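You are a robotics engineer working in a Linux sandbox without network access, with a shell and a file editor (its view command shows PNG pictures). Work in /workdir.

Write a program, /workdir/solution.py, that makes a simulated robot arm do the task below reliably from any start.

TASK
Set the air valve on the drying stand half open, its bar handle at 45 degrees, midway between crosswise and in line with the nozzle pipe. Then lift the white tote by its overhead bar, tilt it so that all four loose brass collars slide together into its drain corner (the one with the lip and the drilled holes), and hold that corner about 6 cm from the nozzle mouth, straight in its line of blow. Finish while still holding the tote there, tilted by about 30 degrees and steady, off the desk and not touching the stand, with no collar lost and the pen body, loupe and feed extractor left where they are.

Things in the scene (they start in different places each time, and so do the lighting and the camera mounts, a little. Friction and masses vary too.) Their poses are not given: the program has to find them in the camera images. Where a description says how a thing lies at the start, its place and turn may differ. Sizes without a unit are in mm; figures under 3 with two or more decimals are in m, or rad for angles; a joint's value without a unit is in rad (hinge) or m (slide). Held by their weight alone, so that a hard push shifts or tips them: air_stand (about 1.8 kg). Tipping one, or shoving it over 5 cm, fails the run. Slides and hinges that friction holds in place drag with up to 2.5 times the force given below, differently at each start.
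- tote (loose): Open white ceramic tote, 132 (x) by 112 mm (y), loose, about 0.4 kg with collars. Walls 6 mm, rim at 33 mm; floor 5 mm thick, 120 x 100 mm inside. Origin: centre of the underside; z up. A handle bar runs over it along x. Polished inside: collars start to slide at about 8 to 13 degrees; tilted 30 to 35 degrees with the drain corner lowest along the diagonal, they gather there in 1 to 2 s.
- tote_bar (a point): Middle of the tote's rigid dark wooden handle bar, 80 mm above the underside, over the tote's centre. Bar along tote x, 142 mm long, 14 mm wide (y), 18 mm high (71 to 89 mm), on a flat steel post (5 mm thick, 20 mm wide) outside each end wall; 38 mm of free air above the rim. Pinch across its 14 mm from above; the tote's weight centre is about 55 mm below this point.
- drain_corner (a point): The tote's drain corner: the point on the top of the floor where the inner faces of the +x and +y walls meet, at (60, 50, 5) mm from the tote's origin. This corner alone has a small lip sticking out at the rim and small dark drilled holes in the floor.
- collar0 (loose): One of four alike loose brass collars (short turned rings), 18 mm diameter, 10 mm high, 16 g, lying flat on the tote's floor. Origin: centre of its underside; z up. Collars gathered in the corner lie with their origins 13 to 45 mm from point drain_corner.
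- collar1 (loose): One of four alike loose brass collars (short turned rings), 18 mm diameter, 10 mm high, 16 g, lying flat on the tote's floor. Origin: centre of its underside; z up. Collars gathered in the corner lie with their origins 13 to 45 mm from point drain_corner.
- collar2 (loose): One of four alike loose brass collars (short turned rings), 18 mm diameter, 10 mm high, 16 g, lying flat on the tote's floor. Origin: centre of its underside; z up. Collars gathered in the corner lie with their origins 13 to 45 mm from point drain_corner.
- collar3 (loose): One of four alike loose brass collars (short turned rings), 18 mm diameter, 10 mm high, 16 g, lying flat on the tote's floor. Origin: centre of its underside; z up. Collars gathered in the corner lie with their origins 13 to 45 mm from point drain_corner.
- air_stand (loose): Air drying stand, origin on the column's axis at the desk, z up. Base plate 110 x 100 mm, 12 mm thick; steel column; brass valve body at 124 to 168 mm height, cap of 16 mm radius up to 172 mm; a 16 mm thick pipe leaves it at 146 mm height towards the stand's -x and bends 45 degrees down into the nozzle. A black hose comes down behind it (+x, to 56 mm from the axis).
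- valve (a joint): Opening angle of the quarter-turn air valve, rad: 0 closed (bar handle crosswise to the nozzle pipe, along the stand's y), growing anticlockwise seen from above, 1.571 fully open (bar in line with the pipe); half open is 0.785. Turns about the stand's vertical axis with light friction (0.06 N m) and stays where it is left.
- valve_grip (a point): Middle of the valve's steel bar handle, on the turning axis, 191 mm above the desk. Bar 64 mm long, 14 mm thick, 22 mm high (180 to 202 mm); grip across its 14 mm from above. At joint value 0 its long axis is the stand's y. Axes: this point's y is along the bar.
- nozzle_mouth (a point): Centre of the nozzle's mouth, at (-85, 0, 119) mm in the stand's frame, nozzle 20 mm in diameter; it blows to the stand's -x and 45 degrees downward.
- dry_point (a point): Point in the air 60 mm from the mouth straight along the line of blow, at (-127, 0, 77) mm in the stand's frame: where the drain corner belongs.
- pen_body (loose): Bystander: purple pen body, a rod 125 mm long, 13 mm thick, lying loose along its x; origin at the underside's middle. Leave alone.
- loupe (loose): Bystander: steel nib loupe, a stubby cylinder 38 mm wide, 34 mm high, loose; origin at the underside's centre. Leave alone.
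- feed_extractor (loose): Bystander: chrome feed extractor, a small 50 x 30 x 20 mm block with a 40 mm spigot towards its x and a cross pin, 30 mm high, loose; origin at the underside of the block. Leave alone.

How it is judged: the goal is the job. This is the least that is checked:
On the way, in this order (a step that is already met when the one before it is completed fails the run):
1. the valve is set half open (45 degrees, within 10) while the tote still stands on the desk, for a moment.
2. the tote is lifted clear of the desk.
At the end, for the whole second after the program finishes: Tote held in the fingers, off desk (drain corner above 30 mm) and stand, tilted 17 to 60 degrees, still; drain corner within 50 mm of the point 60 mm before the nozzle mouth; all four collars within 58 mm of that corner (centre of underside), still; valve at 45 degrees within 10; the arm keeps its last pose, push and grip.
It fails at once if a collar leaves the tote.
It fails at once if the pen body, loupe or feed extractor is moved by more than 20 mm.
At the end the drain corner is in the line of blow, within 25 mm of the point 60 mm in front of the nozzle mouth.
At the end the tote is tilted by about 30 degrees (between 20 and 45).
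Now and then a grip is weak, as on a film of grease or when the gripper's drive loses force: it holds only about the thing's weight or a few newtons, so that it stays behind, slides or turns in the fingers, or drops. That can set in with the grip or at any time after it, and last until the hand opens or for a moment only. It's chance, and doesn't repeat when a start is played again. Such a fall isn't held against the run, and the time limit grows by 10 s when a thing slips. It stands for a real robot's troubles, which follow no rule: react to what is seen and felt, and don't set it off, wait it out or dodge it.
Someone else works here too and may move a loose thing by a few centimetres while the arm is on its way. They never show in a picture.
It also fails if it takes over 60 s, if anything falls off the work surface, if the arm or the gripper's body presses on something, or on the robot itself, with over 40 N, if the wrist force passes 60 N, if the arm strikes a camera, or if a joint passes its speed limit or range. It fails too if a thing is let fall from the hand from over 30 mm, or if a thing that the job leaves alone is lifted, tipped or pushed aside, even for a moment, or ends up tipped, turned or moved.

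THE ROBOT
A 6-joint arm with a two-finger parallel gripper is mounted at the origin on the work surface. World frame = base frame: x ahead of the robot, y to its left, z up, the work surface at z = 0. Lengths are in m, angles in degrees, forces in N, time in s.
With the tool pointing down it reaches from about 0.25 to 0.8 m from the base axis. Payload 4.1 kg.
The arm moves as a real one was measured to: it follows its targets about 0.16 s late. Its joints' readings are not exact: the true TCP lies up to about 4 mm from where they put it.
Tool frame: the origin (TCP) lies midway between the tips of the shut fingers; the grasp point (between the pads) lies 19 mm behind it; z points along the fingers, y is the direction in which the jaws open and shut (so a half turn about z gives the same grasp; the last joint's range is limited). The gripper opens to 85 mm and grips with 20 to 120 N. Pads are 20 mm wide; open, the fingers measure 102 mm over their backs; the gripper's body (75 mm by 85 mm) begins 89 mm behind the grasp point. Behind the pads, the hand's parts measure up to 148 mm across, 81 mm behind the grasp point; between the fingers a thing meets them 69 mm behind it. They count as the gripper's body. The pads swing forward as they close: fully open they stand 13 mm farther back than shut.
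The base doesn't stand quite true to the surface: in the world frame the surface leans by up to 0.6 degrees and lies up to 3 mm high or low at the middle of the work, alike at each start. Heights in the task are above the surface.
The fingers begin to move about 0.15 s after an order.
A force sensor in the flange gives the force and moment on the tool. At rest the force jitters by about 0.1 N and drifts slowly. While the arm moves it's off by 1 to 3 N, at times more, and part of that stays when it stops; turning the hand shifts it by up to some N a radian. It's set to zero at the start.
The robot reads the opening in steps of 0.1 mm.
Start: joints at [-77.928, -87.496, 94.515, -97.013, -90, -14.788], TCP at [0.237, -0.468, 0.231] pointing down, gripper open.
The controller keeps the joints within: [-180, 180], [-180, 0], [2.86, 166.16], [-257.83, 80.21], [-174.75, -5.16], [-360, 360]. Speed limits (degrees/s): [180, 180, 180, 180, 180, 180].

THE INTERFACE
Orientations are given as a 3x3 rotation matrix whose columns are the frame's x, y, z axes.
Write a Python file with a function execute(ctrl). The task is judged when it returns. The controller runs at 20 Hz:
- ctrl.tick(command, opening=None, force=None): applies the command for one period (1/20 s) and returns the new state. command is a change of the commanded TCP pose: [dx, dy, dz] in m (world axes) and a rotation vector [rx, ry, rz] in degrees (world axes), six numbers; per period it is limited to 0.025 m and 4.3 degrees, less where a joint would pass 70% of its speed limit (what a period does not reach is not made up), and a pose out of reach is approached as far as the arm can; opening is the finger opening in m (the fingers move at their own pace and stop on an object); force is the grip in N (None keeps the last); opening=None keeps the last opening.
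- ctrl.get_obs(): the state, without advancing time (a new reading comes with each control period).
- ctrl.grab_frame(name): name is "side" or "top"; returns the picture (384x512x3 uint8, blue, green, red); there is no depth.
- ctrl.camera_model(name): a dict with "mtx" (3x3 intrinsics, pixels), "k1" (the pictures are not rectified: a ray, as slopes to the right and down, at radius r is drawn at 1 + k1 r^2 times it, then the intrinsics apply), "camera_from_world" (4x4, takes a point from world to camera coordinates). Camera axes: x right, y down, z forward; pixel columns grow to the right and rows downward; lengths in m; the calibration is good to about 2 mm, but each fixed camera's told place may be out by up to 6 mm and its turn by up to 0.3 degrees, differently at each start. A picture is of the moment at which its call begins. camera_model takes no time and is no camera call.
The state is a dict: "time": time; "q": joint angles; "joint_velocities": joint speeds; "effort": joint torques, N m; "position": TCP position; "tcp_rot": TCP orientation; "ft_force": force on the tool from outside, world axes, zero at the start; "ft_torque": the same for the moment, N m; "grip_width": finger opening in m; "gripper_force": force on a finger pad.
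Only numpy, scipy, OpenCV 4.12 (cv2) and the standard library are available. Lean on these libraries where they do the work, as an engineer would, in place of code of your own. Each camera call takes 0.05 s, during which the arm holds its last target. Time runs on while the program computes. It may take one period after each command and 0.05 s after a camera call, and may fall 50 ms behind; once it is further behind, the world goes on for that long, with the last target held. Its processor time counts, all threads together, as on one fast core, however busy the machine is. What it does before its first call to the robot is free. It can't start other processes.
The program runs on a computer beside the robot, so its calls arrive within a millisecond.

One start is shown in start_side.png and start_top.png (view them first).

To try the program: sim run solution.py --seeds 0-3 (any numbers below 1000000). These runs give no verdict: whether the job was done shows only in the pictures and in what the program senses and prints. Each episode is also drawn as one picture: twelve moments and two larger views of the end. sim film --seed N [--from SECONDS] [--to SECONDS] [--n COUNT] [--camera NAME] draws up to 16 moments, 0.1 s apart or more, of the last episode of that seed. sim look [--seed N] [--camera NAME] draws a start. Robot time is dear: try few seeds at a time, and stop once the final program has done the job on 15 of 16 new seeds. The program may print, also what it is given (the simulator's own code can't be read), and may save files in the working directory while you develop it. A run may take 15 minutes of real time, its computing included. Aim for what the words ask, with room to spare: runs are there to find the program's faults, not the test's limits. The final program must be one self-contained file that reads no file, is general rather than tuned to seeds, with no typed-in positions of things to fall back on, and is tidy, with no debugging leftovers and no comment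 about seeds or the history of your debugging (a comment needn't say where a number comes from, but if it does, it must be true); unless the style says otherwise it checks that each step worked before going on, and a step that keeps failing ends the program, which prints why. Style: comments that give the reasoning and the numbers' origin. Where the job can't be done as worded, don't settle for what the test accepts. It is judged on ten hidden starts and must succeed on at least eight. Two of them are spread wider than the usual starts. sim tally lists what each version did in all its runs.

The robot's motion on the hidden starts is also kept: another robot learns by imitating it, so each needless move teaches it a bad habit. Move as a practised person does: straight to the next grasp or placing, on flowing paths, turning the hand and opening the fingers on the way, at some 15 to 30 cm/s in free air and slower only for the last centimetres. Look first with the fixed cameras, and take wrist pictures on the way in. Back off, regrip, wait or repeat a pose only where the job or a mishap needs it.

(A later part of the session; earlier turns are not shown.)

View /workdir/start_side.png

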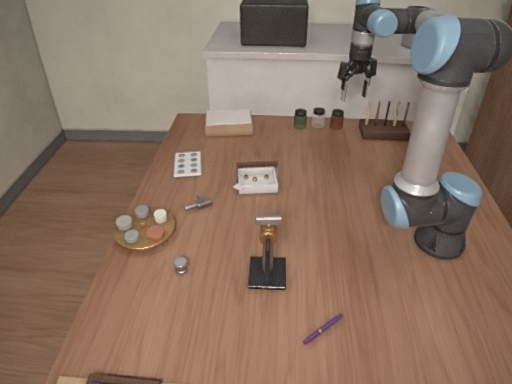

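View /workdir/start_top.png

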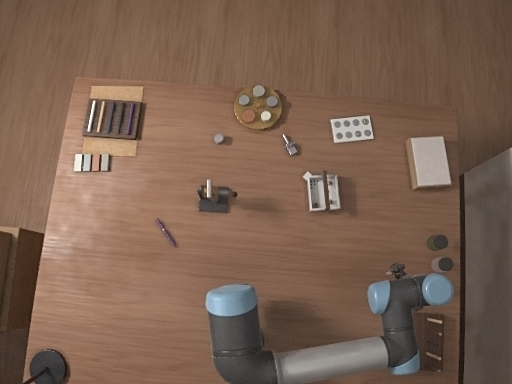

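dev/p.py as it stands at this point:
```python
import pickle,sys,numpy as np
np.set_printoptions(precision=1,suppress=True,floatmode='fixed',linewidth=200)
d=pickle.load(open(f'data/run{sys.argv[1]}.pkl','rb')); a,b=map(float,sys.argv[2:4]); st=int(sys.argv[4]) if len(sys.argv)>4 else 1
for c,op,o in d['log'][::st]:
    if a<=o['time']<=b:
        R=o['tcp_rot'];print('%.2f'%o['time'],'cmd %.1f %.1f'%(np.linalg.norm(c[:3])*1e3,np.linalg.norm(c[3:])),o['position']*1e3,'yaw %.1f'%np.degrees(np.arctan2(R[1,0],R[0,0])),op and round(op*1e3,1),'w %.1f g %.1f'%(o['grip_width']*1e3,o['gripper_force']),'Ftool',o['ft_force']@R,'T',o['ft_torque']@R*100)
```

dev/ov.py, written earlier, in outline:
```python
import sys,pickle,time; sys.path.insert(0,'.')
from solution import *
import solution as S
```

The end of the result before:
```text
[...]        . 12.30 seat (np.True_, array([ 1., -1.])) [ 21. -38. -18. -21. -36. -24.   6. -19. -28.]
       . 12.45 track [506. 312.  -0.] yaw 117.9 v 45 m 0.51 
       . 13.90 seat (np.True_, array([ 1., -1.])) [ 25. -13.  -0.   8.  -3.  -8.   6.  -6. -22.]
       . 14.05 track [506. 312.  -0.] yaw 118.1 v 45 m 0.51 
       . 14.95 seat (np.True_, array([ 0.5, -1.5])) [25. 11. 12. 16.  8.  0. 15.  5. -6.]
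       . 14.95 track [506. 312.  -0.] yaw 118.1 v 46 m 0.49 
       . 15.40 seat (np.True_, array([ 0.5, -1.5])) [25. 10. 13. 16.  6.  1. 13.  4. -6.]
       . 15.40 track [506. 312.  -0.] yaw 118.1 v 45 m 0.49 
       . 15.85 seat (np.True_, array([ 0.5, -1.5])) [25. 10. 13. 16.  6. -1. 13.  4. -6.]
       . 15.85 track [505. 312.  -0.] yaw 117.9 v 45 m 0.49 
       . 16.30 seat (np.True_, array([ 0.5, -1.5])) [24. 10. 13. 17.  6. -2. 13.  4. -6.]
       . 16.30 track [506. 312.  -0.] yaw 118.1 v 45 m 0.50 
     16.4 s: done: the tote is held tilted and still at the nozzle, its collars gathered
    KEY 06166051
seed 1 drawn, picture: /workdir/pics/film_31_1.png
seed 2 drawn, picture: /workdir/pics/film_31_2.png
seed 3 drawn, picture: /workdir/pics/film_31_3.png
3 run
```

```bash
cd /workdir; python3 dev/p.py 2 3.5 7 2; cp data/run1.pkl keep/b1.pkl; cp data/run2.pkl keep/b2.pkl; cp data/run3.pkl keep/b3.pkl; cat > dev/t7.py <<'E'
import sys; sys.path.insert(0,'dev')
from ov import *
ims=[]
for s in (1,2,3):
    d=pickle.load(open(f'keep/b{s}.pkl','rb')); C={n:Camera(m) for n,m in d['M'].items()}
    fr=d['frames']; V=[View(C[n],f,o) for n,o,f in fr]
    st=F(search(V[:2],0.,[]))
    for k in(0,1): V[k].camera.shift+=st.slides[k]
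    if s==1:
        for i in (1,2,5,6): 
            t=F(track([V[i]],st,[])); ims.append(overlay(V[i],fr[i][2],t,0,h=50)); print(t.pose[:3,3]/MM,t.match)
    for i in (-4,-3,-2):
        c=V[i].camera.project(apply(V[i].tool,np.array([0,0,.04]))).astype(int)
        a,b=[cv2.cvtColor(fr[k][2],cv2.COLOR_BGR2GRAY).astype(np.float32)[c[1]-35:c[1]+40,c[0]-35:c[0]+35] for k in(i,i+1)]
        g=np.percentile(a,95)
        sh=cv2.warpAffine(a,np.float32([[1,0,.3],[0,1,.3]]),a.shape[::-1],borderMode=cv2.BORDER_REPLICATE)
        print(s,g,(b.mean()/a.mean()).round(3),[np.abs(cv2.blur(x-a,(3,3))).max().round(1)/g*100 for x in (b,sh)])
cv2.imwrite('pics/o.png',np.hstack(ims))
E
python3 dev/t7.py
```

View /workdir/pics/o.png

```text
3.60 cmd 2.6 0.0 [474.5 261.7 199.6] yaw 20.2 80.0 w 80.0 g 0.0 Ftool [ 0.1 -1.8 -0.8] T [ 0.2  4.0 -0.2]
3.70 cmd 1.5 0.0 [474.8 262.6 191.0] yaw 20.2 80.0 w 80.0 g 0.0 Ftool [ 0.0 -1.3 -0.1] T [-1.1  1.8  0.3]
3.80 cmd 0.0 0.0 [474.8 263.0 185.8] yaw 20.2 34.0 w 80.0 g 0.0 Ftool [ 0.4 -2.1 -0.5] T [-2.2  0.8  0.4]
3.90 cmd 0.0 0.0 [474.8 263.1 183.8] yaw 20.2 34.0 w 74.1 g 0.0 Ftool [ 0.2 -1.9 -0.1] T [-2.1  2.5  0.3]
4.00 cmd 0.0 0.0 [474.9 263.1 183.3] yaw 20.2 34.0 w 59.2 g 0.0 Ftool [ 0.4 -1.9 -0.2] T [-2.4  2.1  0.0]
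4.10 cmd 0.0 0.0 [475.1 262.9 183.2] yaw 20.2 32.0 w 44.2 g 4.8 Ftool [ -1.2  11.0 -10.1] T [-345.3  -35.9   10.0]
4.20 cmd 1.0 0.0 [475.4 262.6 183.5] yaw 20.2 40.2 w 34.1 g 0.0 Ftool [-0.6 -2.9 -0.1] T [10.8 -5.1  0.7]
4.30 cmd 0.0 0.0 [475.4 262.0 183.1] yaw 20.2 36.2 w 38.1 g 0.0 Ftool [ 0.4 -1.6 -0.2] T [-2.6  1.1 -0.5]
4.40 cmd 0.0 0.0 [475.5 261.5 183.0] yaw 20.2 32.2 w 38.2 g 0.0 Ftool [ 0.5 -1.8 -0.1] T [-2.5  1.6 -0.5]
4.50 cmd 0.0 0.0 [475.6 261.4 183.0] yaw 20.2 28.2 w 34.3 g 0.0 Ftool [ 0.7 -2.1 -0.4] T [-3.1  1.7 -0.9]
4.60 cmd 0.0 0.0 [475.6 261.3 183.0] yaw 20.2 24.2 w 30.3 g 0.0 Ftool [ 0.6 -1.9 -0.4] T [-2.5  1.6 -1.0]
4.70 cmd 1.0 0.0 [476.0 260.7 183.3] yaw 20.2 20.2 w 26.4 g 2.4 Ftool [0.6 3.4 0.2] T [-144.9   15.8    2.7]
4.80 cmd 0.4 0.0 [476.3 260.2 183.4] yaw 20.2 16.2 w 22.3 g 1.7 Ftool [ 0.8  1.1 -2.3] T [-93.8   8.1   2.1]
4.90 cmd 1.0 0.0 [476.8 258.9 183.5] yaw 20.2 12.2 w 18.4 g 1.8 Ftool [ 0.5  1.2 -3.2] T [-99.3  11.8   2.2]
5.00 cmd 1.0 0.0 [477.4 257.4 183.5] yaw 20.2 8.2 w 14.3 g 3.0 Ftool [ 0.4  1.1 -4.1] T [-79.6   8.7   5.2]
5.10 cmd 0.0 0.0 [477.7 256.7 183.7] yaw 20.2 0.0 w 11.7 g 40.4 Ftool [-0.8 -7.9 -8.5] T [183.2 -37.1   4.6]
5.25 cmd 0.0 0.0 [478.2 255.5 183.8] yaw 20.2 0.0 w 11.7 g 40.4 Ftool [-0.2 -8.4 -8.8] T [187.4 -10.8   0.5]
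5.35 cmd 0.1 0.3 [478.2 255.3 183.8] yaw 20.2 0.0 w 11.7 g 40.4 Ftool [-0.3 -8.5 -8.8] T [191.2 -10.0   2.0]
5.45 cmd 0.3 1.5 [478.3 255.1 183.7] yaw 20.6 0.0 w 11.7 g 40.3 Ftool [-0.8 -7.4 -8.1] T [155.8 -24.4   8.2]
5.55 cmd 0.6 2.4 [478.4 254.5 183.7] yaw 22.2 0.0 w 11.7 g 40.4 Ftool [-1.7 -6.8 -8.7] T [131.0 -41.5  11.2]
5.65 cmd 0.7 3.1 [478.7 253.7 183.7] yaw 25.7 0.0 w 11.7 g 40.4 Ftool [-1.3 -6.9 -8.3] T [126.0 -46.0  11.3]
5.75 cmd 0.8 3.3 [479.3 252.7 183.7] yaw 30.7 0.0 w 11.7 g 40.4 Ftool [-1.0 -5.8 -8.7] T [123.9 -44.3  12.0]
5.85 cmd 0.7 3.1 [480.1 251.5 183.7] yaw 36.7 0.0 w 11.7 g 40.4 Ftool [-1.7 -6.1 -8.9] T [123.3 -40.7  11.2]
5.95 cmd 0.6 2.4 [481.0 250.4 183.7] yaw 42.9 0.0 w 11.7 g 40.4 Ftool [-1.0 -6.7 -8.2] T [125.5 -36.8  10.4]
6.05 cmd 0.3 1.5 [481.9 249.4 183.6] yaw 48.4 0.0 w 11.7 g 40.4 Ftool [ -0.9  -7.8 -10.0] T [128.3 -32.5  11.0]
6.15 cmd 0.1 0.3 [482.6 248.8 183.7] yaw 52.6 0.0 w 11.7 g 40.5 Ftool [ 0.4 -7.3 -9.0] T [133.0 -29.5   9.0]
6.25 cmd 0.0 0.0 [483.0 248.5 183.7] yaw 54.9 0.0 w 11.7 g 40.5 Ftool [-0.4 -6.6 -9.2] T [138.3 -27.0   8.3]
6.35 cmd 0.0 0.0 [483.1 248.4 183.7] yaw 55.7 80.0 w 11.7 g 40.5 Ftool [ 0.3 -7.2 -9.2] T [142.0 -25.5   8.6]
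6.45 cmd 0.0 0.0 [483.1 248.1 183.3] yaw 56.0 80.0 w 17.7 g 0.0 Ftool [ 0.5 -2.2 -0.0] T [-3.2 -4.8 -0.9]
6.55 cmd 1.7 0.0 [483.2 248.0 183.1] yaw 56.1 80.0 w 32.6 g 0.0 Ftool [ 0.8 -2.3  0.2] T [-3.1  0.7 -0.9]
6.65 cmd 5.1 0.0 [483.1 247.9 184.3] yaw 56.1 80.0 w 47.6 g 0.0 Ftool [ 0.5 -2.4  1.2] T [-2.8  1.0 -1.0]
6.75 cmd 8.6 0.0 [483.1 247.6 190.2] yaw 56.1 80.0 w 62.7 g 0.0 Ftool [ 1.9 -1.7  0.9] T [-0.9  1.4 -1.4]
6.85 cmd 10.6 0.0 [483.3 246.5 202.2] yaw 56.1 80.0 w 77.7 g 0.0 Ftool [ 1.7 -2.0  0.2] T [ 1.7  4.4 -0.8]
6.95 cmd 7.7 0.0 [484.3 242.1 218.9] yaw 56.1 80.0 w 80.0 g 0.0 Ftool [ 1.7 -2.4 -0.6] T [ 2.5  6.9 -0.7]
[594.7 230.7  -0. ] 0.4294893753004897
[594.4 230.1  -0.1] 0.42932700180370426
[586.7 232.2  -0. ] 0.4172445116312666
[587.1 231.9  -0. ] 0.4047533884138211
1 145.0 1.0 [np.float32(4.7586207), np.float32(14.689654)]
1 145.0 1.0 [np.float32(4.0000005), np.float32(14.827587)]
1 145.0 1.0 [np.float32(4.206897), np.float32(14.62069)]
2 217.0 0.984 [np.float32(74.10138), np.float32(9.815667)]
2 218.0 1.0 [np.float32(6.422018), np.float32(11.376146)]
2 218.0 1.0 [np.float32(1.6513761), np.float32(11.46789)]
3 232.0 0.999 [np.float32(9.0517235), np.float32(9.439654)]
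3 232.0 1.0 [np.float32(10.043103), np.float32(9.4827585)]
3 232.0 1.0 [np.float32(2.0689654), np.float32(9.396551)]
```

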